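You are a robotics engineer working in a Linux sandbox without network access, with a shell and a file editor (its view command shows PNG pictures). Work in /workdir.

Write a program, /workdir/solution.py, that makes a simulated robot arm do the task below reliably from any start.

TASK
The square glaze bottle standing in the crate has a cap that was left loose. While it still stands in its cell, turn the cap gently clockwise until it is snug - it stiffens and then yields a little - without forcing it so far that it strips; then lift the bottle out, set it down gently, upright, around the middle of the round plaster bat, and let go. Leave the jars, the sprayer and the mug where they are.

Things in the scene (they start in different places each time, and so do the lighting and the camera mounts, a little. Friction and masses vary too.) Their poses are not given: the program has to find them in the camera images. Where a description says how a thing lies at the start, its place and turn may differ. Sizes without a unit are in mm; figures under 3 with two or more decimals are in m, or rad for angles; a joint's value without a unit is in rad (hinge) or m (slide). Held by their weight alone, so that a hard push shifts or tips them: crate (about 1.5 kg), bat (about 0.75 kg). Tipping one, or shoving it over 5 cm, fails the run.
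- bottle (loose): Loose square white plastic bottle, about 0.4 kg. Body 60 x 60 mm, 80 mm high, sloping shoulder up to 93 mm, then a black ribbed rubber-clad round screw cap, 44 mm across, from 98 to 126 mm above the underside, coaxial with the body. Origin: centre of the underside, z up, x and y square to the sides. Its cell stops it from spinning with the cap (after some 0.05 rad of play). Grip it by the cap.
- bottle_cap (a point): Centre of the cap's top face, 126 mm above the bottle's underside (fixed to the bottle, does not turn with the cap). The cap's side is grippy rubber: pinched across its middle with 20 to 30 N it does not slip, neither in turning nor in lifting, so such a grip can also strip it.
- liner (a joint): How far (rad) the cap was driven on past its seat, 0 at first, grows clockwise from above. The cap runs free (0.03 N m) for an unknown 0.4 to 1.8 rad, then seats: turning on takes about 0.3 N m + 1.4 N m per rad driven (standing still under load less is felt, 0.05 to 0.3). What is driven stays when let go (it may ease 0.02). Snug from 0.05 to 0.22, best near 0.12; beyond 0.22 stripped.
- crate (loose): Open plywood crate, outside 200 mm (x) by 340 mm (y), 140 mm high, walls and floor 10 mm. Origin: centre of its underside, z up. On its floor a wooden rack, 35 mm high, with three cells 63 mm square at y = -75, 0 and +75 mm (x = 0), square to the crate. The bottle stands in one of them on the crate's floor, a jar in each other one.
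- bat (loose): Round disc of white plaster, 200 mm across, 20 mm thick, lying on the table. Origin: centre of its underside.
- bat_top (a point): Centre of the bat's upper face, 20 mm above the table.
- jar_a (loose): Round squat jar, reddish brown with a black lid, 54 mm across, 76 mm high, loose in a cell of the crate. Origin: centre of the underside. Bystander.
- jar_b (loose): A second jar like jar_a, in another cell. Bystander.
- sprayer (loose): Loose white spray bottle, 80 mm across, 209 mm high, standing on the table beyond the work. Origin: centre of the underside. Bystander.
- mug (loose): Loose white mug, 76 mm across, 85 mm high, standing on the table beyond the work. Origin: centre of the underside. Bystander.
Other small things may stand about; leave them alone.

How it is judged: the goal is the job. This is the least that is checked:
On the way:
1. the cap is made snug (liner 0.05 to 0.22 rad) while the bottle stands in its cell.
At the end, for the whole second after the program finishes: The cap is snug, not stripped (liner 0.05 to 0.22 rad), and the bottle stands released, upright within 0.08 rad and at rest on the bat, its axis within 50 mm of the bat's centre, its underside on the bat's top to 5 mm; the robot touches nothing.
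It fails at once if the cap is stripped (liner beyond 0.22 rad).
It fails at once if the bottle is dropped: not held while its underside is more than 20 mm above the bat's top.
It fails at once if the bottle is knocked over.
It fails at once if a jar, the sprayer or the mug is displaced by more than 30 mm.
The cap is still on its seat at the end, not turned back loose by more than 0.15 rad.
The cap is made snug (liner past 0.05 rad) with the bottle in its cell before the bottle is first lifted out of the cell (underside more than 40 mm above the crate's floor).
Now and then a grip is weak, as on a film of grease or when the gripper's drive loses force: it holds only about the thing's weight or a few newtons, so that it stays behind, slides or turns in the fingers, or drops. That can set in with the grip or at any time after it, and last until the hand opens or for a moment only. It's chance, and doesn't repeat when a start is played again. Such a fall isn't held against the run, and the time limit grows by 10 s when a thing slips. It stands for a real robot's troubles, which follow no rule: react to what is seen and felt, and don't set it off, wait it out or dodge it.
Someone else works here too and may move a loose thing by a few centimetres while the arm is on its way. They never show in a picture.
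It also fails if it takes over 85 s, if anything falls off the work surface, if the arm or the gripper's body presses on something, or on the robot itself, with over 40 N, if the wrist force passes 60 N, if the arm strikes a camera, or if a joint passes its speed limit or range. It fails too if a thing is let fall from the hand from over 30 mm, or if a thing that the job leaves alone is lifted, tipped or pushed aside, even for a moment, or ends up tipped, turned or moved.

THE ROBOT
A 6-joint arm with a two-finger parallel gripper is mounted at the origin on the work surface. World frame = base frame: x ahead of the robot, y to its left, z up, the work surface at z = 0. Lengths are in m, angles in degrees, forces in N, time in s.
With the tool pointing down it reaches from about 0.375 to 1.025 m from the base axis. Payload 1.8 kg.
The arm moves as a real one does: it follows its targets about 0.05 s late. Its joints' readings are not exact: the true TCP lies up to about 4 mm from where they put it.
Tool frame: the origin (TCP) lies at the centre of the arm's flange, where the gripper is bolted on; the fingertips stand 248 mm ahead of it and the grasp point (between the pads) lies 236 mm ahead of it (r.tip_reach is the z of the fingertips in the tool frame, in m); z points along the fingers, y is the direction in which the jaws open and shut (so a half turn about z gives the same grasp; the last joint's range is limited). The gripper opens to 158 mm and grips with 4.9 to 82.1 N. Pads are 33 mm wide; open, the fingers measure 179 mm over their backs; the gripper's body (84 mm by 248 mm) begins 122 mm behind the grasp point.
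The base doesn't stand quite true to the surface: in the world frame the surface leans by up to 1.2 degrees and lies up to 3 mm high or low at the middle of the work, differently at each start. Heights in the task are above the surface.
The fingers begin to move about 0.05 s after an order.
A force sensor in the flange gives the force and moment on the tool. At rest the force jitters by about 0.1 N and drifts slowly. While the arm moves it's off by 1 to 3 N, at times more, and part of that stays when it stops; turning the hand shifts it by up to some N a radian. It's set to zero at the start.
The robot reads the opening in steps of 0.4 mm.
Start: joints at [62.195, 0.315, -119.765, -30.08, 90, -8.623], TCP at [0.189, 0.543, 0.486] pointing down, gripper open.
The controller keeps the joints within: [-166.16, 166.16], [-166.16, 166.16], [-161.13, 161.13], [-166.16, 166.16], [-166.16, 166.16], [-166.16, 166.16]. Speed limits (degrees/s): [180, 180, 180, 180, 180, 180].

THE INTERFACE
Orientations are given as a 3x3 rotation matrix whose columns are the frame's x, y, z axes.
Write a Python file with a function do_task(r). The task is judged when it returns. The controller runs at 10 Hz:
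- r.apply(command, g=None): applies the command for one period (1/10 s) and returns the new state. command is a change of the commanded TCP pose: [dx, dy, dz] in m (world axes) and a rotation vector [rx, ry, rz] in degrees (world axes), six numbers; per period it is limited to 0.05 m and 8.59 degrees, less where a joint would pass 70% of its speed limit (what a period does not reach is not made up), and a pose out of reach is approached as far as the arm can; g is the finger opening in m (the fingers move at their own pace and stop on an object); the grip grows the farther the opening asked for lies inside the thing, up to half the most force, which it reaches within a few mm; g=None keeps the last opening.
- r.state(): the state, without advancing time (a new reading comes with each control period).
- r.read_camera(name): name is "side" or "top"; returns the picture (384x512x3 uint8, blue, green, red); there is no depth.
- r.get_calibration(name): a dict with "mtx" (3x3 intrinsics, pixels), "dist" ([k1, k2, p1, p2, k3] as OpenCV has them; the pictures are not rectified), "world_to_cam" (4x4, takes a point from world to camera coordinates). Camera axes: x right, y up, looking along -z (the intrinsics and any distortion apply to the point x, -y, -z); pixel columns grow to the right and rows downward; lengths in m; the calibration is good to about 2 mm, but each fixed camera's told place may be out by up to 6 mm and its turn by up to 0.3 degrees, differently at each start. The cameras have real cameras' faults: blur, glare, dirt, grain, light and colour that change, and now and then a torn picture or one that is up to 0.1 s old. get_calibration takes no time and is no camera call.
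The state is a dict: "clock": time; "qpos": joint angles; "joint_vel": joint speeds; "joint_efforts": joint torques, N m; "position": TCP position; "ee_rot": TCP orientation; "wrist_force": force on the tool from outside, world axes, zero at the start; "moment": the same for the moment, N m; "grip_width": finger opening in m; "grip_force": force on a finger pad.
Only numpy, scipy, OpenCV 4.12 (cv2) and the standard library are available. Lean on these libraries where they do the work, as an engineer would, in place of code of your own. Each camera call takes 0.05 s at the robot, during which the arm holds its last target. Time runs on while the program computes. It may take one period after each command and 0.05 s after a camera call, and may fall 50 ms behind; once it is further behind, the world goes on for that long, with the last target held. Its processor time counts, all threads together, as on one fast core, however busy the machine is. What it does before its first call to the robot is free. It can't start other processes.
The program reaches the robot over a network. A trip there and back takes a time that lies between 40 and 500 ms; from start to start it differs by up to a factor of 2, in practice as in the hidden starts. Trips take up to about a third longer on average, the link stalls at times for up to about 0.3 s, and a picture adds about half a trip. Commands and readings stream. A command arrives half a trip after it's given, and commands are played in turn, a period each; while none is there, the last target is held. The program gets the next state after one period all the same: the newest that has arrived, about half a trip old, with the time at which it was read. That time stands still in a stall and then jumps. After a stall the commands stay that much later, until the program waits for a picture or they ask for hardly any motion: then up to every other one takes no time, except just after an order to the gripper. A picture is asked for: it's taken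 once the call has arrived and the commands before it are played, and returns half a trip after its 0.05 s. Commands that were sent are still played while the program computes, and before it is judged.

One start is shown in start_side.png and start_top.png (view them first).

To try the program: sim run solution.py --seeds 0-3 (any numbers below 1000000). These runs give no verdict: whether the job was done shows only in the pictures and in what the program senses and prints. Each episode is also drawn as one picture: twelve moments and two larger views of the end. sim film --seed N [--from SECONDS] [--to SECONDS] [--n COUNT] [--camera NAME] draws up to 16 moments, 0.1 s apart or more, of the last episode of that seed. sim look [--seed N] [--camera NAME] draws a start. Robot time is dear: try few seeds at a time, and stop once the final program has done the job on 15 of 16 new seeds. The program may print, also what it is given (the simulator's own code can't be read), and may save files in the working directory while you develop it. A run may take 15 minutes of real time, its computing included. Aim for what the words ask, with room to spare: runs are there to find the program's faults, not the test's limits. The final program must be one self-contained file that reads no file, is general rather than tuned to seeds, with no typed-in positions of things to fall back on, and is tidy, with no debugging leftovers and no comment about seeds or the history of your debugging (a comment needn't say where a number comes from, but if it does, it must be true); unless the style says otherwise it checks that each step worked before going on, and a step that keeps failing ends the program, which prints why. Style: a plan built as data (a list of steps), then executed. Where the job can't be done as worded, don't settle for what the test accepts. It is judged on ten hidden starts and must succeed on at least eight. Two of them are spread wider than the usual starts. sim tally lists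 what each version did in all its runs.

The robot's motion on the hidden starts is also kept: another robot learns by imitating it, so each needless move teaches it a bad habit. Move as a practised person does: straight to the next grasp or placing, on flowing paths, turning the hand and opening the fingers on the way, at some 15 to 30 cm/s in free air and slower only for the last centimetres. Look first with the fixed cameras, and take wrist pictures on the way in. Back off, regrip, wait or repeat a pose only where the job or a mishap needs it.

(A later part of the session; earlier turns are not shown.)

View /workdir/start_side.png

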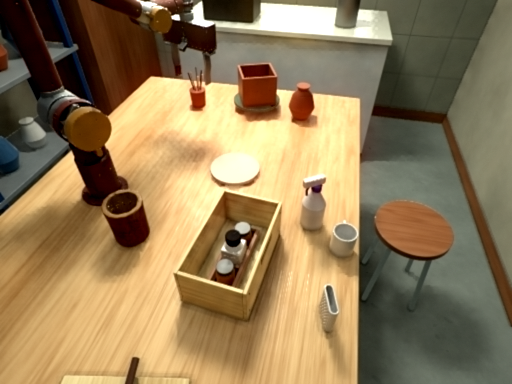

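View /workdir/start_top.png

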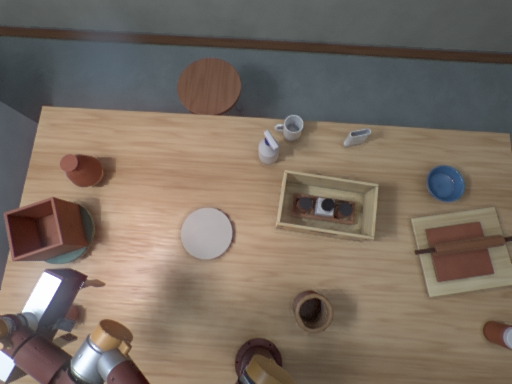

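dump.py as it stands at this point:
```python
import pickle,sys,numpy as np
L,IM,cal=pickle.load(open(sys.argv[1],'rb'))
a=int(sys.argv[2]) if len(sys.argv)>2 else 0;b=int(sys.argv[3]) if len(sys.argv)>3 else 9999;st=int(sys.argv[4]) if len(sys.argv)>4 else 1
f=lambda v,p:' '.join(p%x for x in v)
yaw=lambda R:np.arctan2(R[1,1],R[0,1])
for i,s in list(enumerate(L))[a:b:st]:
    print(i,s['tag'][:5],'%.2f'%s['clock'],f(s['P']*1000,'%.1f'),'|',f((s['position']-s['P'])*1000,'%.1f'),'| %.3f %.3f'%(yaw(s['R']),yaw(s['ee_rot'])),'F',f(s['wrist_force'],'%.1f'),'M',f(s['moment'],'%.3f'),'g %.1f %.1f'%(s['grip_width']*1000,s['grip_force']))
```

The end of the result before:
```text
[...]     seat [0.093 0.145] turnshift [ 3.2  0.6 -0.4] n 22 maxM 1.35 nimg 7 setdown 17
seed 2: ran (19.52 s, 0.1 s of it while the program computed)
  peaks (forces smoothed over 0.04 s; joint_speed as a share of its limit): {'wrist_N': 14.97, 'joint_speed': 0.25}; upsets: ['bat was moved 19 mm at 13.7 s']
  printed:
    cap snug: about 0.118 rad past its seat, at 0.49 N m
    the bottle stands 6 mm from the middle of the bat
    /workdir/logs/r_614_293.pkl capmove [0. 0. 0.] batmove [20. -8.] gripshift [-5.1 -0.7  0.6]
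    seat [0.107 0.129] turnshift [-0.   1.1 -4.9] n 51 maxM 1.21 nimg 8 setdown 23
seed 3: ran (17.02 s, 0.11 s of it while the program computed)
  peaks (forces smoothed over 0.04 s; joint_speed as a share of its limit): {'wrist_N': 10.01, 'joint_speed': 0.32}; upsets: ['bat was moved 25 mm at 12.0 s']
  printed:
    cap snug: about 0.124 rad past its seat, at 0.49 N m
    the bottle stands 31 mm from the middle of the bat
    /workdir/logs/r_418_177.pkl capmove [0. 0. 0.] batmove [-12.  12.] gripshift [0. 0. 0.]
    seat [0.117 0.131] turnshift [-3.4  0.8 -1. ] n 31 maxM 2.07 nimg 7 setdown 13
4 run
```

```bash
cd /workdir; python3 dump.py logs/r_418_177.pkl 36 200; python3 dump.py logs/r_571_172.pkl 44 85; ls -t pics | head -4
```

```bash
cd /workdir; python3 dump.py logs/r_614_293.pkl 24 100;python3 - <<'E'
import pickle,cv2,numpy as np
rows=[]
for f in('418_177','614_293','518_66'):
    L,IM,cal=pickle.load(open(f'logs/r_{f}.pkl','rb'))
    rows.append(np.hstack([cv2.resize(IM[i][2][40:320,120:370],None,fx=1.6,fy=1.6,interpolation=cv2.INTER_CUBIC) for i in (4,5,-2,-1)]))
cv2.imwrite('a.png',np.vstack(rows))
E
```

View /workdir/a.png

```text
36 desce 4.63 418.7 -177.3 416.3 | 1.1 -0.1 12.6 | 0.447 0.447 F -1.2 0.9 -0.8 M -0.040 -0.079 0.006 g 89.9 0.0
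37 desce 4.72 418.7 -177.7 404.7 | 1.0 -0.4 14.0 | 0.447 0.447 F -1.0 1.1 -0.4 M 0.026 -0.013 0.011 g 89.9 0.0
38 desce 4.81 418.7 -177.8 393.1 | 1.1 -1.3 16.2 | 0.447 0.446 F -1.7 0.2 -0.7 M -0.124 0.069 0.005 g 89.9 0.0
39 desce 4.92 418.7 -177.8 381.4 | 1.1 -1.5 14.0 | 0.447 0.447 F -1.0 -0.4 -1.9 M -0.074 0.027 0.007 g 89.9 0.0
40 desce 5.03 418.7 -177.8 369.8 | 1.2 -1.6 13.1 | 0.447 0.447 F -0.7 -0.0 -1.7 M -0.053 0.013 0.011 g 89.9 0.0
41 desce 5.13 418.7 -177.8 361.7 | 1.3 -1.6 9.6 | 0.447 0.447 F -0.6 -0.0 -1.2 M -0.041 -0.008 0.011 g 89.9 0.0
42 desce 5.22 418.7 -177.8 359.1 | 1.1 -1.5 2.8 | 0.447 0.447 F -2.2 -0.5 -2.1 M -0.060 0.122 0.006 g 89.9 0.0
43 grip 5.33 418.7 -177.8 359.1 | 0.9 -1.6 -2.2 | 0.447 0.446 F -2.4 -1.1 -1.5 M -0.152 0.198 -0.002 g 89.9 0.0
44 grip 5.41 418.7 -177.8 359.1 | 1.2 -1.6 -2.0 | 0.447 0.447 F -1.5 -0.7 -1.0 M -0.105 0.051 0.014 g 85.0 0.0
45 grip 5.53 418.7 -177.8 359.1 | 1.1 -1.6 -2.0 | 0.447 0.447 F -1.4 -0.1 -1.5 M -0.089 0.103 0.005 g 69.0 0.0
46 grip 5.63 418.7 -177.8 359.1 | 1.3 -1.6 -1.7 | 0.447 0.447 F -1.0 -0.4 -0.8 M -0.084 0.047 0.011 g 63.6 0.0
47 grip 5.73 418.7 -177.8 359.1 | 1.1 -1.5 -2.1 | 0.447 0.447 F -1.0 -0.1 -0.3 M -0.055 0.029 0.004 g 59.4 0.0
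48 grip 5.83 418.7 -177.8 359.1 | 0.9 -1.4 -2.3 | 0.447 0.447 F -0.5 -0.4 -0.9 M -0.064 0.024 0.004 g 55.2 0.0
49 grip 5.93 418.7 -177.8 359.1 | 0.9 -1.4 -2.3 | 0.447 0.447 F -0.6 0.2 -1.0 M -0.058 0.015 0.019 g 51.4 0.0
50 grip 6.03 418.7 -177.8 359.1 | 0.9 -1.3 -2.3 | 0.447 0.447 F -0.9 0.1 -0.9 M -0.046 0.021 0.001 g 47.6 0.0
51 grip 6.13 418.7 -177.8 359.1 | 0.9 -1.2 -2.0 | 0.447 0.447 F -0.3 0.7 -3.0 M -0.044 -0.204 0.011 g 43.4 19.5
52 grip 6.22 418.7 -177.8 359.1 | 0.7 -1.2 -2.0 | 0.447 0.447 F -1.5 0.1 -1.8 M -0.078 -0.016 -0.000 g 43.1 41.0
53 tight 6.33 418.7 -177.8 359.1 | 0.7 -1.2 -2.0 | 0.427 0.447 F -0.9 0.1 -3.5 M -0.091 -0.052 -0.003 g 43.1 41.0
54 tight 6.42 418.7 -177.8 359.1 | 0.6 -1.1 -2.0 | 0.387 0.437 F -1.3 -0.4 -3.5 M -0.048 0.008 0.011 g 43.1 41.0
55 tight 6.53 418.7 -177.8 359.1 | 0.6 -1.1 -1.9 | 0.347 0.402 F -1.6 0.4 -3.5 M -0.076 -0.175 0.044 g 43.1 41.0
56 tight 6.62 418.7 -177.8 359.1 | 0.6 -1.1 -1.9 | 0.307 0.366 F -0.6 1.0 -3.7 M -0.058 -0.202 0.034 g 43.1 41.0
57 tight 6.72 418.7 -177.8 359.1 | 0.6 -1.1 -1.9 | 0.267 0.329 F -0.9 0.4 -4.6 M -0.057 -0.131 0.038 g 43.1 41.0
58 tight 6.83 418.7 -177.8 359.0 | 0.6 -1.1 -1.8 | 0.227 0.282 F -2.1 -0.1 -4.4 M -0.068 -0.043 0.045 g 43.1 41.0
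59 tight 6.93 418.7 -177.8 358.9 | 0.6 -1.2 -1.8 | 0.187 0.242 F -1.3 0.0 -3.8 M -0.037 0.075 0.044 g 43.1 41.0
60 tight 7.03 418.7 -177.8 358.9 | 0.6 -1.2 -1.8 | 0.147 0.202 F -1.7 -0.7 -3.4 M -0.026 0.189 0.037 g 43.1 41.0
61 tight 7.12 418.7 -177.8 358.9 | 0.5 -1.2 -1.7 | 0.107 0.165 F -1.6 -0.5 -3.9 M -0.015 0.287 0.042 g 43.1 41.0
62 tight 7.22 418.7 -177.8 358.9 | 0.6 -1.2 -1.7 | 0.067 0.125 F -0.9 0.4 -2.8 M -0.005 0.377 0.043 g 43.1 41.0
63 tight 7.32 418.6 -177.8 358.9 | 0.6 -1.2 -1.7 | 0.027 0.089 F -2.9 -0.0 -2.8 M -0.004 0.445 0.050 g 43.1 41.0
64 tight 7.43 418.5 -177.8 358.9 | 0.6 -1.2 -1.7 | -0.013 0.042 F -2.4 -0.3 -1.6 M -0.042 0.497 0.052 g 43.1 41.0
65 tight 7.53 418.4 -177.8 358.9 | 0.7 -1.2 -1.7 | -0.053 0.011 F -1.4 -0.6 -0.9 M -0.055 0.517 0.035 g 43.1 41.0
66 tight 7.62 418.2 -177.8 358.9 | 0.9 -1.2 -1.7 | -0.093 -0.025 F -1.9 -0.4 -1.1 M -0.071 0.493 0.046 g 43.1 41.0
67 tight 7.72 418.1 -177.8 358.9 | 1.0 -1.2 -1.7 | -0.133 -0.065 F -2.3 -1.3 -0.6 M -0.088 0.501 0.042 g 43.1 41.0
68 tight 7.83 418.0 -177.8 358.9 | 1.0 -1.1 -1.6 | -0.173 -0.108 F -1.5 -0.9 -1.0 M -0.080 0.456 0.044 g 43.1 41.0
69 tight 7.93 417.9 -177.8 358.9 | 0.9 -1.0 -1.6 | -0.213 -0.148 F -1.9 -0.6 -0.0 M -0.091 0.450 0.042 g 43.1 41.0
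70 tight 8.03 417.8 -177.8 358.9 | 0.9 -1.1 -1.6 | -0.253 -0.188 F -1.8 -1.1 -0.3 M -0.029 0.423 0.038 g 43.1 41.0
71 tight 8.12 417.7 -177.8 358.9 | 0.8 -1.2 -1.6 | -0.293 -0.221 F -1.8 -1.4 -0.4 M -0.014 0.422 0.044 g 43.1 41.0
72 tight 8.22 417.6 -177.8 358.9 | 0.8 -1.2 -1.6 | -0.333 -0.265 F -1.7 -0.5 -1.3 M 0.010 0.415 0.042 g 43.1 41.0
73 tight 8.32 417.5 -177.8 358.9 | 0.8 -1.2 -1.6 | -0.373 -0.302 F -1.7 -1.3 -0.4 M 0.017 0.404 0.040 g 43.1 41.0
74 tight 8.43 417.4 -177.8 358.9 | 0.8 -1.2 -1.6 | -0.413 -0.345 F -1.4 -1.4 -0.7 M 0.028 0.404 0.034 g 43.1 41.0
75 tight 8.53 417.3 -177.8 358.9 | 0.8 -1.2 -1.6 | -0.453 -0.388 F -2.1 -0.3 -0.2 M 0.219 0.706 0.092 g 43.1 41.0
76 tight 8.63 417.1 -177.8 358.9 | 0.7 -1.0 -1.7 | -0.493 -0.425 F -6.0 2.3 5.0 M 0.818 1.782 0.346 g 43.1 40.8
77 tight 8.73 416.5 -177.5 359.2 | 1.2 -1.1 -2.1 | -0.508 -0.465 F -6.7 2.8 5.8 M 0.965 1.942 0.412 g 43.1 40.8
78 tight 8.82 415.8 -177.2 359.7 | 1.6 -1.3 -2.5 | -0.523 -0.492 F -5.2 1.3 3.0 M 0.718 1.525 0.422 g 43.1 40.8
79 tight 8.93 415.2 -177.0 359.7 | 1.5 -1.1 -2.4 | -0.538 -0.509 F -0.6 -1.2 -5.0 M 0.021 0.248 0.419 g 43.1 40.9
80 tight 9.03 415.2 -177.0 359.6 | 0.9 -0.9 -2.0 | -0.553 -0.527 F 1.3 -0.6 -8.7 M -0.096 -0.304 0.436 g 43.1 40.9
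81 tight 9.13 415.2 -177.0 359.0 | 0.6 -0.9 -1.2 | -0.568 -0.543 F 1.0 -1.2 -8.4 M -0.015 -0.248 0.458 g 43.1 40.9
82 tight 9.22 415.3 -177.0 358.5 | 0.5 -0.9 -0.6 | -0.580 -0.557 F 0.2 -0.4 -7.1 M 0.111 -0.094 0.481 g 43.1 40.9
83 tight 9.33 415.3 -177.0 358.1 | 0.5 -0.9 -0.3 | -0.580 -0.572 F -0.6 -0.3 -6.5 M 0.194 0.041 0.510 g 43.1 40.9
84 carry 9.43 415.3 -177.0 361.0 | 0.5 -0.9 -3.2 | -0.526 -0.578 F -0.6 0.1 -6.5 M 0.270 0.072 0.503 g 43.1 40.9
85 carry 9.53 415.3 -177.0 369.7 | 0.6 -1.0 -11.8 | -0.507 -0.562 F -0.1 0.3 -4.4 M 0.376 0.056 -0.003 g 43.1 40.9
86 carry 9.62 415.3 -177.0 384.3 | -0.2 -0.9 -24.5 | -0.507 -0.527 F 1.7 -2.2 -8.1 M -0.392 -0.706 0.068 g 43.1 41.0
87 carry 9.72 415.3 -177.0 404.7 | -0.7 -0.4 -36.8 | -0.507 -0.514 F 3.0 -0.9 -7.8 M -0.074 -0.908 0.050 g 43.1 41.0
88 carry 9.82 415.3 -177.0 430.9 | -0.7 -0.5 -45.7 | -0.507 -0.513 F 1.6 -1.4 -6.9 M -0.079 -0.600 0.017 g 43.1 41.0
89 carry 9.93 415.3 -177.0 459.0 | -0.9 -0.5 -52.3 | -0.507 -0.514 F 1.3 -1.3 -5.2 M -0.093 0.002 -0.017 g 43.1 41.0
90 carry 10.03 415.3 -177.0 487.2 | -0.8 -0.3 -50.8 | -0.507 -0.513 F -0.3 1.0 -6.3 M 0.036 -0.065 -0.006 g 43.1 41.0
91 carry 10.12 415.3 -177.0 515.4 | -0.7 -0.6 -52.2 | -0.507 -0.513 F -1.0 -0.4 -4.6 M -0.244 0.162 -0.012 g 43.1 41.0
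92 carry 10.23 415.9 -175.1 543.4 | -1.2 -2.4 -50.0 | -0.507 -0.513 F -0.5 -1.9 -5.0 M -0.093 0.119 -0.000 g 43.1 41.0
93 carry 10.32 419.8 -163.3 568.2 | -5.1 -14.4 -49.4 | -0.507 -0.513 F -1.5 -1.7 -5.3 M -0.127 0.129 -0.006 g 43.1 41.0
94 carry 10.43 427.4 -140.2 581.6 | -11.9 -35.7 -35.1 | -0.507 -0.519 F -3.2 -6.5 -4.5 M -0.855 0.305 -0.001 g 43.1 41.0
95 carry 10.53 436.2 -113.7 583.9 | -15.5 -48.0 -14.0 | -0.507 -0.522 F -0.9 -4.1 -1.9 M -0.590 -0.007 -0.012 g 43.1 41.0
96 carry 10.62 445.1 -86.9 583.9 | -16.0 -50.3 -3.5 | -0.507 -0.521 F 0.1 -2.6 -3.6 M -0.114 -0.105 -0.004 g 43.1 41.0
97 carry 10.73 453.9 -60.2 583.9 | -16.2 -47.6 -4.4 | -0.507 -0.520 F 0.2 -0.9 -7.2 M -0.070 0.194 -0.006 g 43.1 41.0
98 carry 10.83 462.8 -33.5 583.9 | -16.7 -47.2 -3.9 | -0.507 -0.520 F -0.9 -0.0 -4.1 M -0.051 -0.031 0.001 g 43.1 41.0
99 carry 10.93 471.6 -6.7 583.9 | -17.6 -49.5 -5.0 | -0.507 -0.520 F -0.8 -0.6 -4.3 M -0.037 0.055 -0.001 g 43.1 41.0
100 carry 11.03 480.5 20.0 583.9 | -16.8 -47.6 -5.5 | -0.507 -0.520 F -1.1 -1.2 -5.3 M -0.107 0.048 -0.014 g 43.1 41.0
101 carry 11.08 489.3 46.7 583.9 | -21.0 -61.1 -5.2 | -0.507 -0.520 F 0.7 -0.2 -5.6 M -0.066 -0.114 -0.007 g 43.1 41.0
102 carry 11.22 498.2 73.5 583.9 | -17.7 -52.6 -5.2 | -0.507 -0.519 F -0.6 -1.6 -3.9 M -0.087 0.034 -0.005 g 43.1 41.0
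103 carry 11.32 507.0 100.2 583.9 | -16.7 -50.6 -5.3 | -0.507 -0.519 F -0.6 -0.7 -5.6 M -0.062 0.032 -0.008 g 43.1 41.0
104 carry 11.43 515.9 126.9 583.9 | -15.6 -48.7 -5.3 | -0.507 -0.519 F -0.5 -0.6 -4.8 M -0.056 0.032 0.002 g 43.1 41.0
105 carry 11.53 524.7 153.7 583.9 | -15.3 -48.9 -5.4 | -0.507 -0.519 F -1.3 -0.3 -4.5 M -0.055 0.039 -0.002 g 43.1 41.0
106 carry 11.62 533.6 180.4 583.6 | -15.7 -51.4 -5.2 | -0.507 -0.519 F -0.3 -0.1 -5.4 M -0.041 0.032 -0.005 g 43.1 41.0
107 carry 11.72 542.1 206.0 576.4 | -14.9 -50.5 1.9 | -0.507 -0.519 F -0.2 -0.5 -4.9 M -0.061 0.030 -0.002 g 43.1 41.0
108 carry 11.83 548.0 224.0 556.3 | -10.9 -40.0 20.9 | -0.507 -0.519 F 0.2 -0.3 -3.5 M 0.019 -0.071 -0.003 g 43.1 41.0
109 carry 11.93 549.9 229.8 529.0 | -4.6 -22.3 38.3 | -0.507 -0.517 F 2.7 2.4 -1.0 M 0.485 -0.249 -0.002 g 43.1 41.0
110 carry 12.03 550.0 230.0 500.9 | 1.2 -8.7 45.2 | -0.507 -0.516 F 2.2 3.4 -2.9 M 0.707 -0.290 0.011 g 43.1 41.0
111 carry 12.12 550.0 230.0 472.7 | 2.2 -5.8 46.3 | -0.507 -0.517 F 1.1 0.9 -4.4 M 0.061 -0.084 -0.004 g 43.1 41.0
112 carry 12.22 550.0 230.0 446.5 | 1.6 -6.2 42.8 | -0.507 -0.518 F -1.7 -2.2 -4.2 M -0.248 0.175 -0.012 g 43.1 41.0
113 carry 12.33 550.0 230.0 426.1 | 1.7 -6.0 34.0 | -0.507 -0.517 F -0.1 -1.2 -4.4 M -0.063 0.070 -0.007 g 43.1 41.0
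114 carry 12.43 550.0 230.0 411.6 | 1.7 -6.3 25.3 | -0.507 -0.518 F 0.3 -1.3 -7.0 M -0.068 0.005 -0.006 g 43.1 41.0
115 carry 12.53 550.0 230.0 402.8 | 1.7 -6.2 13.6 | -0.507 -0.518 F -0.1 -0.7 -5.8 M 0.062 0.043 -0.004 g 43.1 41.0
116 carry 12.62 550.0 230.0 399.9 | 2.0 -6.2 5.5 | -0.507 -0.518 F 0.3 -1.4 -6.2 M 0.005 -0.055 -0.009 g 43.1 41.0
117 set_d 12.93 550.0 230.0 394.9 | 1.5 -2.8 3.9 | -0.507 -0.512 F 0.8 -0.1 -5.1 M -0.016 -0.057 -0.008 g 43.1 41.0
118 set_d 13.04 550.0 230.0 389.9 | 1.6 -1.7 7.0 | -0.507 -0.509 F 1.1 -0.2 -3.2 M 0.047 -0.168 -0.003 g 43.1 41.0
119 set_d 13.13 550.0 230.0 385.9 | 1.1 -1.4 4.8 | -0.507 -0.508 F -0.1 -1.4 -4.3 M -0.140 0.011 -0.005 g 43.1 41.0
120 set_d 13.23 550.0 230.0 383.5 | 0.5 -1.3 1.0 | -0.507 -0.507 F -0.6 -1.6 -5.6 M -0.099 0.089 -0.011 g 43.1 41.0
121 set_d 13.33 550.0 230.0 382.1 | 0.7 -1.2 0.2 | -0.507 -0.507 F -0.7 -0.7 -5.1 M -0.095 0.022 0.001 g 43.1 41.0
122 set_d 13.43 550.0 230.0 380.7 | 1.0 -1.1 0.5 | -0.507 -0.507 F 0.7 -0.9 -4.8 M -0.035 -0.005 -0.009 g 43.1 41.0
123 set_d 13.54 550.0 230.0 379.3 | 0.9 -1.1 0.5 | -0.507 -0.507 F -0.0 -0.3 -5.1 M -0.039 -0.013 -0.004 g 43.1 41.0
124 set_d 13.64 550.0 230.0 377.9 | 0.8 -1.1 0.4 | -0.507 -0.507 F 1.0 -0.3 -4.5 M -0.046 -0.022 -0.003 g 43.1 41.0
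125 set_d 13.73 550.0 230.0 376.5 | 0.8 -1.1 0.6 | -0.507 -0.506 F -0.3 -1.2 -4.6 M -0.073 0.016 0.001 g 43.1 41.0
126 set_d 13.84 550.0 230.0 375.1 | 0.8 -1.1 0.5 | -0.507 -0.506 F 0.1 -0.9 -4.5 M -0.063 -0.004 -0.006 g 43.1 41.0
127 set_d 13.94 550.0 230.0 373.7 | 0.8 -1.1 0.4 | -0.507 -0.506 F -0.3 -0.4 -4.5 M -0.051 0.001 0.001 g 43.1 41.0
128 set_d 14.04 550.0 230.0 372.3 | 0.8 -1.2 0.6 | -0.507 -0.506 F -1.5 -1.6 -1.3 M -0.250 0.353 0.025 g 43.1 41.0
129 set_d 14.13 550.0 230.0 371.9 | 1.2 -1.1 0.8 | -0.507 -0.506 F -2.0 -1.2 0.7 M -0.205 0.445 0.021 g 43.1 41.0
130 let_g 14.23 550.0 230.0 371.9 | 1.5 -1.1 0.6 | -0.507 -0.506 F -1.7 -1.4 3.6 M -0.248 0.592 0.030 g 43.1 41.0
131 let_g 14.32 550.0 230.0 371.9 | 1.4 -1.0 0.3 | -0.507 -0.506 F 0.6 -0.9 0.1 M -0.081 -0.074 -0.001 g 46.5 0.0
132 let_g 14.44 550.0 230.0 371.9 | 0.8 -1.1 -1.4 | -0.507 -0.506 F 0.2 -1.1 -1.4 M -0.060 0.028 -0.007 g 78.1 0.0
133 let_g 14.53 550.0 230.0 374.6 | 0.8 -1.1 -3.9 | -0.507 -0.506 F 0.2 -0.6 -1.1 M -0.067 -0.001 -0.002 g 88.0 0.0
134 let_g 14.64 550.1 229.9 382.6 | 0.7 -1.0 -12.1 | -0.507 -0.506 F -0.8 -1.0 -1.2 M -0.069 0.004 -0.005 g 89.9 0.0
135 let_g 14.73 550.3 229.8 396.0 | -1.0 -1.5 -24.9 | -0.507 -0.507 F -1.2 -1.7 -2.8 M -0.193 0.123 -0.003 g 89.9 0.0
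136 let_g 14.84 550.5 229.6 413.9 | -1.2 -1.2 -30.1 | -0.507 -0.507 F -1.1 -2.1 -2.3 M -0.123 0.048 -0.012 g 89.9 0.0
137 let_g 14.93 550.7 229.4 431.8 | -0.8 -0.6 -31.6 | -0.507 -0.506 F -0.7 -0.8 -1.4 M -0.033 -0.001 0.001 g 89.9 0.0
138 let_g 14.93 550.9 229.2 449.7 | -1.0 -0.5 -49.5 | -0.507 -0.506 F -0.7 -0.8 -1.4 M -0.033 -0.001 0.001 g 89.9 0.0
139 let_g 14.93 551.1 229.1 463.2 | -1.1 -0.3 -62.9 | -0.507 -0.506 F -0.7 -0.8 -1.4 M -0.033 -0.001 0.001 g 89.9 0.0
140 let_g 15.24 551.2 229.0 471.2 | -1.2 -0.5 -43.5 | -0.507 -0.506 F -0.9 -1.6 -3.3 M -0.147 -0.021 -0.006 g 89.9 0.0
141 let_g 15.33 551.2 228.9 473.9 | -1.9 -0.7 -36.5 | -0.507 -0.506 F -2.1 -2.3 -5.1 M -0.231 0.247 -0.012 g 89.9 0.0
44 grip 5.34 572.0 -172.9 357.7 | 0.6 -0.9 -1.2 | 0.304 0.303 F 1.7 3.0 -1.3 M -0.063 0.072 -0.044 g 89.9 0.0
45 grip 5.46 572.0 -172.9 357.7 | 0.8 -0.7 -0.9 | 0.304 0.304 F 2.2 3.2 0.3 M -0.016 0.024 -0.040 g 80.0 0.0
46 grip 5.56 572.0 -172.9 357.7 | 0.7 -0.8 -1.2 | 0.304 0.304 F 2.7 3.3 -0.4 M -0.043 0.037 -0.049 g 68.2 0.0
47 grip 5.66 572.0 -172.9 357.7 | 0.9 -0.8 -0.9 | 0.304 0.304 F 2.2 3.4 0.2 M -0.056 -0.024 -0.029 g 63.2 0.0
48 grip 5.76 572.0 -172.9 357.7 | 0.8 -0.7 -1.2 | 0.304 0.304 F 2.3 3.7 -0.4 M 0.005 -0.000 -0.049 g 59.1 0.0
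49 grip 5.84 572.0 -172.9 357.7 | 0.9 -0.9 -0.9 | 0.304 0.304 F 2.9 2.9 0.1 M -0.054 -0.021 -0.045 g 55.6 0.0
50 grip 5.96 572.0 -172.9 357.7 | 0.8 -0.7 -1.2 | 0.304 0.304 F 2.0 3.8 -0.5 M -0.013 0.006 -0.024 g 51.1 0.0
51 grip 6.05 572.0 -172.9 357.7 | 1.1 -0.7 -0.7 | 0.304 0.304 F 3.8 3.8 0.2 M 0.069 -0.273 -0.031 g 47.6 0.5
52 grip 6.16 574.7 -172.0 357.7 | -1.6 -1.5 -0.5 | 0.304 0.304 F 4.6 4.1 -0.0 M 0.064 -0.516 0.001 g 43.4 24.9
53 grip 6.25 574.7 -172.0 357.7 | -1.6 -1.5 -0.5 | 0.304 0.304 F 3.3 4.3 0.5 M 0.100 -0.464 -0.008 g 43.1 41.1
54 tight 6.36 574.8 -172.0 357.7 | -1.5 -1.7 -0.5 | 0.284 0.303 F 2.4 4.4 -2.4 M 0.172 -0.195 0.010 g 43.1 41.0
55 tight 6.46 574.8 -172.0 357.7 | -1.2 -1.8 -0.4 | 0.244 0.287 F 2.9 4.0 -4.0 M 0.131 -0.265 -0.011 g 43.1 41.0
56 tight 6.56 574.8 -172.0 357.6 | -0.8 -2.0 -0.3 | 0.204 0.251 F 4.1 4.4 -3.8 M 0.137 -0.325 -0.012 g 43.1 41.0
57 tight 6.65 574.9 -172.0 357.5 | -0.8 -2.0 -0.2 | 0.164 0.215 F 3.8 4.0 -3.0 M 0.174 -0.385 0.000 g 43.1 41.0
58 tight 6.76 574.9 -172.0 357.5 | -0.7 -2.0 -0.2 | 0.124 0.172 F 3.6 3.0 -2.6 M 0.202 -0.430 0.005 g 43.1 41.0
59 tight 6.86 575.0 -172.0 357.5 | -0.7 -2.1 -0.2 | 0.084 0.131 F 4.1 4.3 -3.2 M 0.229 -0.463 0.012 g 43.1 41.0
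60 tight 6.96 575.2 -172.0 357.5 | -0.7 -2.1 -0.1 | 0.044 0.091 F 3.4 3.7 -2.4 M 0.261 -0.483 0.005 g 43.1 41.0
61 tight 7.04 575.3 -171.9 357.5 | -0.8 -2.2 -0.1 | 0.004 0.058 F 3.8 3.0 -3.5 M 0.266 -0.492 0.008 g 43.1 41.0
62 tight 7.17 575.4 -171.9 357.5 | -0.8 -2.3 -0.0 | -0.036 0.008 F 2.8 3.2 -3.6 M 0.294 -0.493 0.023 g 43.1 41.0
63 tight 7.26 575.5 -171.8 357.4 | -0.8 -2.3 0.0 | -0.076 -0.029 F 2.9 2.5 -3.1 M 0.319 -0.517 0.029 g 43.1 41.0
64 tight 7.36 575.7 -171.8 357.4 | -0.8 -2.4 0.0 | -0.116 -0.069 F 2.3 2.0 -2.0 M 0.341 -0.544 0.028 g 43.1 41.1
65 tight 7.46 575.8 -171.7 357.4 | -0.8 -2.5 0.1 | -0.156 -0.109 F 2.7 2.4 -2.5 M 0.343 -0.572 0.033 g 43.1 41.1
66 tight 7.56 576.0 -171.6 357.4 | -0.8 -2.7 0.1 | -0.196 -0.146 F 3.2 1.7 -3.3 M 0.251 -0.787 0.068 g 43.1 41.1
67 tight 7.65 576.2 -171.6 357.4 | -0.7 -2.8 0.4 | -0.236 -0.182 F 4.7 0.8 -3.7 M 0.280 -1.154 0.178 g 43.1 41.1
68 tight 7.76 576.6 -171.6 357.4 | -0.9 -2.9 0.5 | -0.251 -0.224 F 4.9 0.9 -2.9 M 0.341 -1.219 0.375 g 43.1 41.1
69 tight 7.86 577.0 -171.5 357.4 | -0.9 -2.7 0.5 | -0.266 -0.247 F 3.4 0.9 -3.3 M 0.211 -0.895 0.385 g 43.1 41.1
70 tight 7.96 577.3 -171.5 357.3 | -0.5 -2.1 0.3 | -0.281 -0.262 F 3.1 0.7 -2.7 M 0.240 -0.604 0.404 g 43.1 41.1
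71 tight 8.07 577.5 -171.5 357.3 | 0.0 -1.6 0.1 | -0.296 -0.278 F 1.9 1.5 -2.0 M 0.143 -0.526 0.436 g 43.1 41.1
72 tight 8.16 577.6 -171.5 357.3 | 0.3 -1.3 -0.0 | -0.311 -0.292 F 2.9 1.1 -2.1 M 0.051 -0.504 0.433 g 43.1 41.1
73 tight 8.26 577.7 -171.5 357.3 | 0.5 -1.1 -0.1 | -0.326 -0.306 F 1.5 0.0 -2.1 M -0.065 -0.495 0.472 g 43.1 41.1
74 tight 8.35 577.9 -171.5 357.3 | 0.5 -1.0 -0.1 | -0.340 -0.320 F 1.6 -0.7 -2.0 M -0.136 -0.502 0.481 g 43.1 41.0
75 tight 8.46 578.0 -171.5 357.3 | 0.6 -0.9 -0.1 | -0.343 -0.335 F 1.4 -0.5 -1.9 M -0.188 -0.490 0.512 g 43.1 41.1
76 carry 8.56 578.0 -171.5 360.3 | 0.7 -0.9 -3.1 | -0.289 -0.342 F 1.4 -0.8 -1.5 M -0.201 -0.471 0.519 g 43.1 41.1
77 carry 8.66 578.0 -171.5 369.0 | 1.0 -1.0 -12.0 | -0.270 -0.314 F 1.1 0.3 -0.5 M 0.016 -0.298 -0.003 g 43.1 41.0
78 carry 8.75 578.0 -171.5 383.7 | 0.5 -1.0 -24.9 | -0.270 -0.284 F 5.3 -1.1 -9.5 M -0.650 -1.857 0.219 g 43.1 41.1
79 carry 8.86 578.0 -171.5 404.1 | 0.4 -0.8 -31.7 | -0.270 -0.276 F 2.4 -1.0 -5.6 M -0.298 -0.906 -0.013 g 43.1 41.1
80 carry 8.95 578.0 -171.5 430.4 | 0.3 -0.8 -41.4 | -0.270 -0.276 F 2.1 -0.1 -8.2 M -0.365 -0.994 0.004 g 43.1 41.1
81 carry 9.06 578.0 -171.5 458.7 | -0.1 -0.6 -44.7 | -0.270 -0.276 F 0.7 0.2 -6.6 M 0.084 0.251 -0.019 g 43.1 41.1
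82 carry 9.16 578.0 -171.5 487.0 | 0.2 -0.6 -44.2 | -0.270 -0.276 F 0.9 0.6 -4.2 M 0.002 -0.051 -0.009 g 43.1 41.1
83 carry 9.26 578.0 -171.5 515.3 | 0.4 -0.8 -43.0 | -0.270 -0.276 F 1.1 0.8 -3.9 M -0.126 -0.112 0.008 g 43.1 41.1
84 carry 9.36 577.3 -169.7 543.4 | 1.0 -2.4 -43.3 | -0.270 -0.276 F 0.4 -1.0 -4.8 M -0.087 -0.043 -0.006 g 43.1 41.1
film_30_3.png
film_30_2.png
film_30_1.png
film_30_0.png
```

```text
24 desce 3.52 614.1 293.7 435.5 | 0.1 0.5 11.0 | 0.124 0.125 F 1.4 0.5 1.2 M -0.014 -0.033 -0.001 g 89.9 0.0
25 desce 3.62 614.1 293.4 423.0 | 0.1 0.9 17.6 | 0.124 0.126 F 0.4 0.7 2.2 M 0.064 -0.045 0.005 g 89.9 0.0
26 desce 3.71 614.1 293.2 410.6 | 0.1 0.0 18.0 | 0.124 0.125 F 0.2 0.3 0.8 M -0.030 -0.012 0.006 g 89.9 0.0
27 desce 3.81 614.0 293.2 398.1 | -0.2 -0.5 15.4 | 0.124 0.124 F -0.6 1.7 0.0 M -0.025 0.026 0.008 g 89.9 0.0
28 desce 3.92 614.0 293.2 385.7 | 0.1 -0.6 14.6 | 0.124 0.124 F 0.2 1.0 0.9 M -0.008 -0.023 0.013 g 89.9 0.0
29 desce 4.02 614.0 293.2 373.2 | 0.2 -0.6 14.9 | 0.124 0.124 F 0.3 0.4 -0.9 M -0.006 -0.001 0.005 g 89.9 0.0
30 desce 4.12 614.0 293.2 364.6 | 0.2 -0.6 11.2 | 0.124 0.124 F -0.4 0.3 0.8 M -0.015 -0.010 0.014 g 89.9 0.0
31 desce 4.22 614.0 293.2 361.7 | -0.1 -0.8 2.8 | 0.124 0.124 F 0.1 0.8 -1.3 M -0.060 0.068 0.011 g 89.9 0.0
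32 grip 4.30 614.0 293.2 361.7 | -0.2 -0.8 -2.0 | 0.124 0.124 F 0.8 0.4 -1.5 M -0.019 0.051 0.001 g 89.9 0.0
33 grip 4.42 614.0 293.2 361.7 | 0.2 -0.6 -1.3 | 0.124 0.124 F 1.1 0.6 1.4 M -0.039 0.008 0.020 g 81.9 0.0
34 grip 4.51 614.0 293.2 361.7 | 0.1 -0.6 -1.7 | 0.124 0.124 F -0.1 1.6 0.3 M -0.022 0.007 0.028 g 69.3 0.0
35 grip 4.62 614.0 293.2 361.7 | 0.2 -0.6 -1.3 | 0.124 0.124 F 1.0 0.9 0.9 M -0.007 -0.030 0.018 g 63.6 0.0
36 grip 4.72 614.0 293.2 361.7 | 0.1 -0.6 -1.7 | 0.124 0.124 F 1.2 0.5 0.2 M -0.014 0.012 0.017 g 59.4 0.0
37 grip 4.73 614.0 293.2 361.7 | 0.1 -0.7 -1.8 | 0.124 0.124 F 1.1 0.8 0.2 M -0.035 0.032 0.023 g 59.1 0.0
38 grip 4.92 614.0 293.2 361.7 | 0.1 -0.6 -1.7 | 0.124 0.124 F 0.8 0.6 -0.2 M -0.025 0.019 0.017 g 54.1 0.0
39 grip 4.99 614.0 293.2 361.7 | 0.1 -0.6 -1.6 | 0.124 0.124 F 0.4 0.9 -0.3 M -0.018 0.010 0.008 g 54.1 0.0
40 grip 5.10 614.0 293.2 361.7 | 0.0 -0.5 -1.5 | 0.124 0.124 F -1.2 -0.0 1.5 M -0.199 0.642 0.016 g 49.9 1.1
41 grip 5.22 609.9 292.7 361.7 | 3.8 -0.2 -2.0 | 0.124 0.124 F -9.9 -2.6 7.8 M -0.839 2.912 0.034 g 45.0 5.2
42 grip 5.32 608.9 292.4 362.3 | 4.7 0.2 -2.4 | 0.124 0.124 F -7.5 -1.5 6.3 M -0.707 2.383 -0.019 g 43.1 41.0
43 grip 5.42 608.9 292.4 362.3 | 4.2 0.2 -2.4 | 0.124 0.125 F -1.0 1.9 1.0 M -0.064 0.358 0.011 g 43.1 41.0
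44 tight 5.51 608.9 292.4 362.3 | 1.4 -1.3 -2.7 | 0.104 0.124 F -0.5 -0.6 -1.8 M -0.040 -0.365 -0.006 g 43.1 41.0
45 tight 5.62 609.0 292.4 362.3 | 0.3 -1.6 -2.5 | 0.064 0.124 F 1.3 1.0 -4.1 M 0.174 -0.564 0.031 g 43.1 41.1
46 tight 5.72 609.1 292.4 362.2 | 0.1 -1.5 -2.2 | 0.024 0.118 F 1.8 0.8 -3.9 M 0.125 -0.537 0.042 g 43.1 41.1
47 tight 5.82 609.3 292.4 362.1 | -0.1 -1.6 -1.9 | -0.016 0.090 F 1.5 0.8 -4.0 M 0.094 -0.434 0.040 g 43.1 41.1
48 tight 5.91 609.4 292.4 361.9 | -0.2 -1.6 -1.7 | -0.056 0.054 F 1.3 1.2 -3.5 M 0.066 -0.385 0.055 g 43.1 41.1
49 tight 6.00 609.5 292.4 361.9 | -0.3 -1.6 -1.6 | -0.096 0.018 F 1.3 0.8 -3.9 M 0.069 -0.346 0.040 g 43.1 41.0
50 tight 6.11 609.5 292.4 361.8 | -0.4 -1.6 -1.5 | -0.136 -0.026 F 1.2 0.9 -4.0 M 0.051 -0.231 0.045 g 43.1 41.0
51 tight 6.22 609.6 292.4 361.7 | -0.4 -1.6 -1.3 | -0.176 -0.069 F 1.6 0.1 -3.7 M 0.063 -0.229 0.040 g 43.1 41.0
52 tight 6.31 609.6 292.4 361.6 | -0.4 -1.6 -1.2 | -0.216 -0.106 F 1.4 -0.1 -4.3 M 0.069 -0.206 0.016 g 43.1 41.0
53 tight 6.41 609.6 292.4 361.4 | -0.4 -1.5 -1.0 | -0.256 -0.146 F 0.7 0.3 -4.1 M 0.070 -0.213 0.039 g 43.1 41.0
54 tight 6.51 609.6 292.4 361.3 | -0.4 -1.5 -0.9 | -0.296 -0.186 F 0.2 -0.3 -3.6 M 0.073 -0.203 0.014 g 43.1 41.0
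55 tight 6.61 609.6 292.4 361.2 | -0.4 -1.5 -0.8 | -0.336 -0.226 F 0.4 0.4 -4.7 M 0.088 -0.200 0.039 g 43.1 41.0
56 tight 6.70 609.6 292.4 361.0 | -0.4 -1.5 -0.5 | -0.376 -0.262 F 1.5 -0.1 -4.5 M 0.107 -0.197 0.029 g 43.1 41.0
57 tight 6.82 609.7 292.4 360.8 | -0.4 -1.5 -0.3 | -0.416 -0.309 F 1.6 0.5 -3.3 M 0.107 -0.183 0.024 g 43.1 41.0
58 tight 6.90 609.7 292.4 360.8 | -0.4 -1.5 -0.2 | -0.456 -0.342 F 0.4 0.1 -4.0 M 0.120 -0.179 0.024 g 43.1 41.0
59 tight 7.02 609.7 292.4 360.7 | -0.4 -1.5 0.0 | -0.496 -0.389 F 0.7 -0.6 -3.4 M 0.151 -0.200 0.018 g 43.1 41.0
60 tight 7.10 609.7 292.4 360.6 | -0.4 -1.4 0.1 | -0.536 -0.422 F -0.1 -0.2 -3.8 M 0.162 -0.192 0.024 g 43.1 41.0
61 tight 7.20 609.7 292.4 360.5 | -0.4 -1.4 0.2 | -0.576 -0.462 F -0.5 -0.0 -3.7 M 0.165 -0.183 0.015 g 43.1 41.0
62 tight 7.31 609.7 292.4 360.5 | -0.4 -1.4 0.4 | -0.616 -0.505 F 0.4 -0.3 -3.6 M 0.190 -0.181 0.020 g 43.1 41.0
63 tight 7.40 609.7 292.4 360.4 | -0.4 -1.4 0.5 | -0.656 -0.542 F 0.2 0.3 -3.8 M 0.189 -0.173 0.024 g 43.1 41.0
64 tight 7.50 609.7 292.4 360.3 | -0.4 -1.4 0.6 | -0.696 -0.582 F -0.1 -0.2 -4.1 M 0.212 -0.167 0.017 g 43.1 41.0
65 tight 7.61 609.7 292.4 360.2 | -0.4 -1.4 0.8 | -0.736 -0.625 F 0.7 -0.4 -3.2 M 0.233 -0.159 0.015 g 43.1 41.0
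66 tight 7.71 609.7 292.5 360.1 | -0.4 -1.4 0.8 | -0.776 -0.665 F 0.1 -0.5 -4.9 M 0.255 -0.148 0.011 g 43.1 41.0
67 tight 7.81 609.7 292.5 359.9 | -0.4 -1.4 1.1 | -0.816 -0.705 F -0.8 -0.4 -4.5 M 0.252 -0.112 0.012 g 43.1 41.0
68 tight 7.91 609.7 292.5 359.7 | -0.4 -1.4 1.3 | -0.856 -0.745 F -0.5 -1.0 -4.2 M 0.271 -0.090 0.005 g 43.1 41.0
69 tight 8.00 609.7 292.5 359.6 | -0.4 -1.4 1.4 | -0.896 -0.782 F 0.0 -0.8 -3.7 M 0.261 -0.074 0.005 g 43.1 41.0
70 tight 8.11 609.7 292.6 359.5 | -0.4 -1.5 1.5 | -0.936 -0.825 F -0.1 -0.5 -3.2 M 0.276 -0.029 0.005 g 43.1 41.0
71 tight 8.21 609.7 292.6 359.5 | -0.4 -1.5 1.6 | -0.976 -0.865 F -1.0 -0.3 -4.5 M 0.272 0.025 0.022 g 43.1 41.0
72 tight 8.31 609.7 292.6 359.3 | -0.4 -1.5 1.8 | -1.016 -0.905 F -1.0 -0.1 -4.9 M 0.298 0.052 0.016 g 43.1 41.0
73 tight 8.42 609.7 292.7 359.1 | -0.4 -1.5 2.0 | -1.056 -0.949 F -0.2 -1.0 -4.3 M 0.301 0.072 0.013 g 43.1 41.0
74 tight 8.51 609.7 292.7 358.9 | -0.4 -1.6 2.2 | -1.096 -0.986 F -1.3 -0.9 -4.4 M 0.306 0.071 0.004 g 43.1 41.0
75 tight 8.61 609.7 292.8 358.8 | -0.4 -1.6 2.4 | -1.136 -1.026 F -1.2 -1.2 -4.3 M 0.305 0.102 0.002 g 43.1 41.0
76 tight 8.72 609.7 292.8 358.6 | -0.4 -1.6 2.6 | -1.176 -1.069 F -1.5 -1.0 -4.9 M 0.324 0.139 0.004 g 43.1 41.0
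77 tight 8.81 609.7 292.9 358.4 | -0.4 -1.7 2.9 | -1.216 -1.106 F -0.9 -1.9 -3.6 M 0.316 0.158 0.008 g 43.1 41.0
78 tight 8.91 609.7 292.9 358.3 | -0.3 -1.7 3.0 | -1.256 -1.146 F -1.6 -0.9 -4.4 M 0.328 0.173 0.006 g 43.1 41.0
79 tight 9.01 609.6 293.0 358.2 | -0.3 -1.7 3.2 | -1.296 -1.186 F -3.0 -0.8 -3.1 M 0.287 0.262 -0.007 g 43.1 41.0
80 tight 9.12 609.6 293.0 358.2 | -0.2 -1.8 2.9 | -1.336 -1.229 F -2.1 -0.8 -2.8 M 0.259 0.215 -0.002 g 43.1 41.0
81 tight 9.21 609.6 293.0 358.2 | -0.1 -1.8 2.8 | -1.376 -1.266 F -2.2 -1.3 -4.3 M 0.259 0.219 -0.003 g 43.1 41.0
82 tight 9.32 609.5 293.1 358.0 | -0.0 -1.8 2.9 | -1.416 -1.309 F -3.0 -1.1 -3.4 M 0.248 0.215 -0.010 g 43.1 41.0
83 tight 9.42 609.5 293.1 358.0 | -0.0 -1.8 2.9 | -1.456 -1.349 F -3.0 -1.2 -3.5 M 0.274 0.205 -0.004 g 43.1 41.0
84 tight 9.51 609.5 293.1 357.9 | 0.0 -1.9 3.0 | -1.496 -1.386 F -2.8 -1.8 -3.8 M 0.278 0.195 -0.006 g 43.1 41.0
85 tight 9.62 609.4 293.2 357.8 | 0.1 -1.9 3.1 | -1.536 -1.430 F -2.9 -0.8 -3.6 M 0.263 0.199 -0.006 g 43.1 41.0
86 tight 9.62 609.4 293.2 357.7 | 0.1 -1.9 3.2 | -1.576 -1.430 F -2.9 -0.8 -3.6 M 0.263 0.199 -0.006 g 43.1 41.0
87 tight 9.81 609.4 293.2 357.7 | -0.0 -2.0 3.1 | -1.616 -1.506 F -3.1 -0.8 -3.9 M 0.305 0.141 -0.016 g 43.1 41.0
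88 tight 9.91 609.4 293.3 357.6 | -0.0 -2.1 3.3 | -1.656 -1.546 F -2.7 -1.8 -4.3 M 0.331 0.141 -0.004 g 43.1 41.0
89 tight 10.01 609.3 293.3 357.4 | -0.1 -2.0 3.4 | -1.696 -1.585 F -3.0 -0.6 -2.9 M 0.411 0.118 0.261 g 43.1 41.0
90 tight 10.11 609.3 293.4 357.4 | -0.0 -2.2 3.4 | -1.711 -1.624 F -3.2 -1.4 -3.2 M 0.374 0.270 0.338 g 43.1 41.0
91 tight 10.21 609.3 293.5 357.4 | 0.1 -2.2 3.4 | -1.726 -1.663 F -4.0 -1.3 -1.7 M 0.276 0.369 0.392 g 43.1 41.0
92 tight 10.32 609.2 293.6 357.4 | 0.2 -2.2 3.3 | -1.729 -1.698 F -3.9 -1.3 -1.5 M 0.222 0.471 0.423 g 43.1 41.0
93 tight 10.41 609.0 293.6 357.4 | 0.7 -2.2 3.0 | -1.732 -1.714 F -4.7 -1.7 2.0 M 0.107 0.600 0.447 g 43.1 41.0
94 tight 10.51 608.8 293.6 357.4 | 1.1 -2.1 2.4 | -1.732 -1.727 F -7.3 -3.0 6.0 M -0.190 1.245 0.453 g 43.1 41.0
95 carry 10.61 608.8 293.6 360.3 | 1.2 -2.1 -0.6 | -1.689 -1.731 F -8.9 -4.0 9.4 M -0.359 1.657 0.454 g 43.1 41.0
96 carry 10.72 608.8 293.6 369.1 | 1.2 -2.1 -9.4 | -1.671 -1.724 F -7.4 -2.5 8.4 M -0.298 1.495 0.114 g 43.1 41.0
97 carry 10.81 608.8 293.6 383.7 | 1.2 -2.5 -23.9 | -1.671 -1.694 F -0.2 -0.8 0.2 M 0.450 -0.427 -0.060 g 43.1 41.0
98 carry 10.92 608.8 293.6 404.2 | -1.0 -2.3 -39.3 | -1.671 -1.676 F 1.4 1.4 -9.5 M 1.102 -1.597 0.165 g 43.1 41.0
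99 carry 11.02 608.8 293.6 430.6 | -0.5 -2.1 -47.3 | -1.671 -1.676 F -1.3 0.3 -4.3 M 0.622 -0.570 0.031 g 43.1 41.0
```

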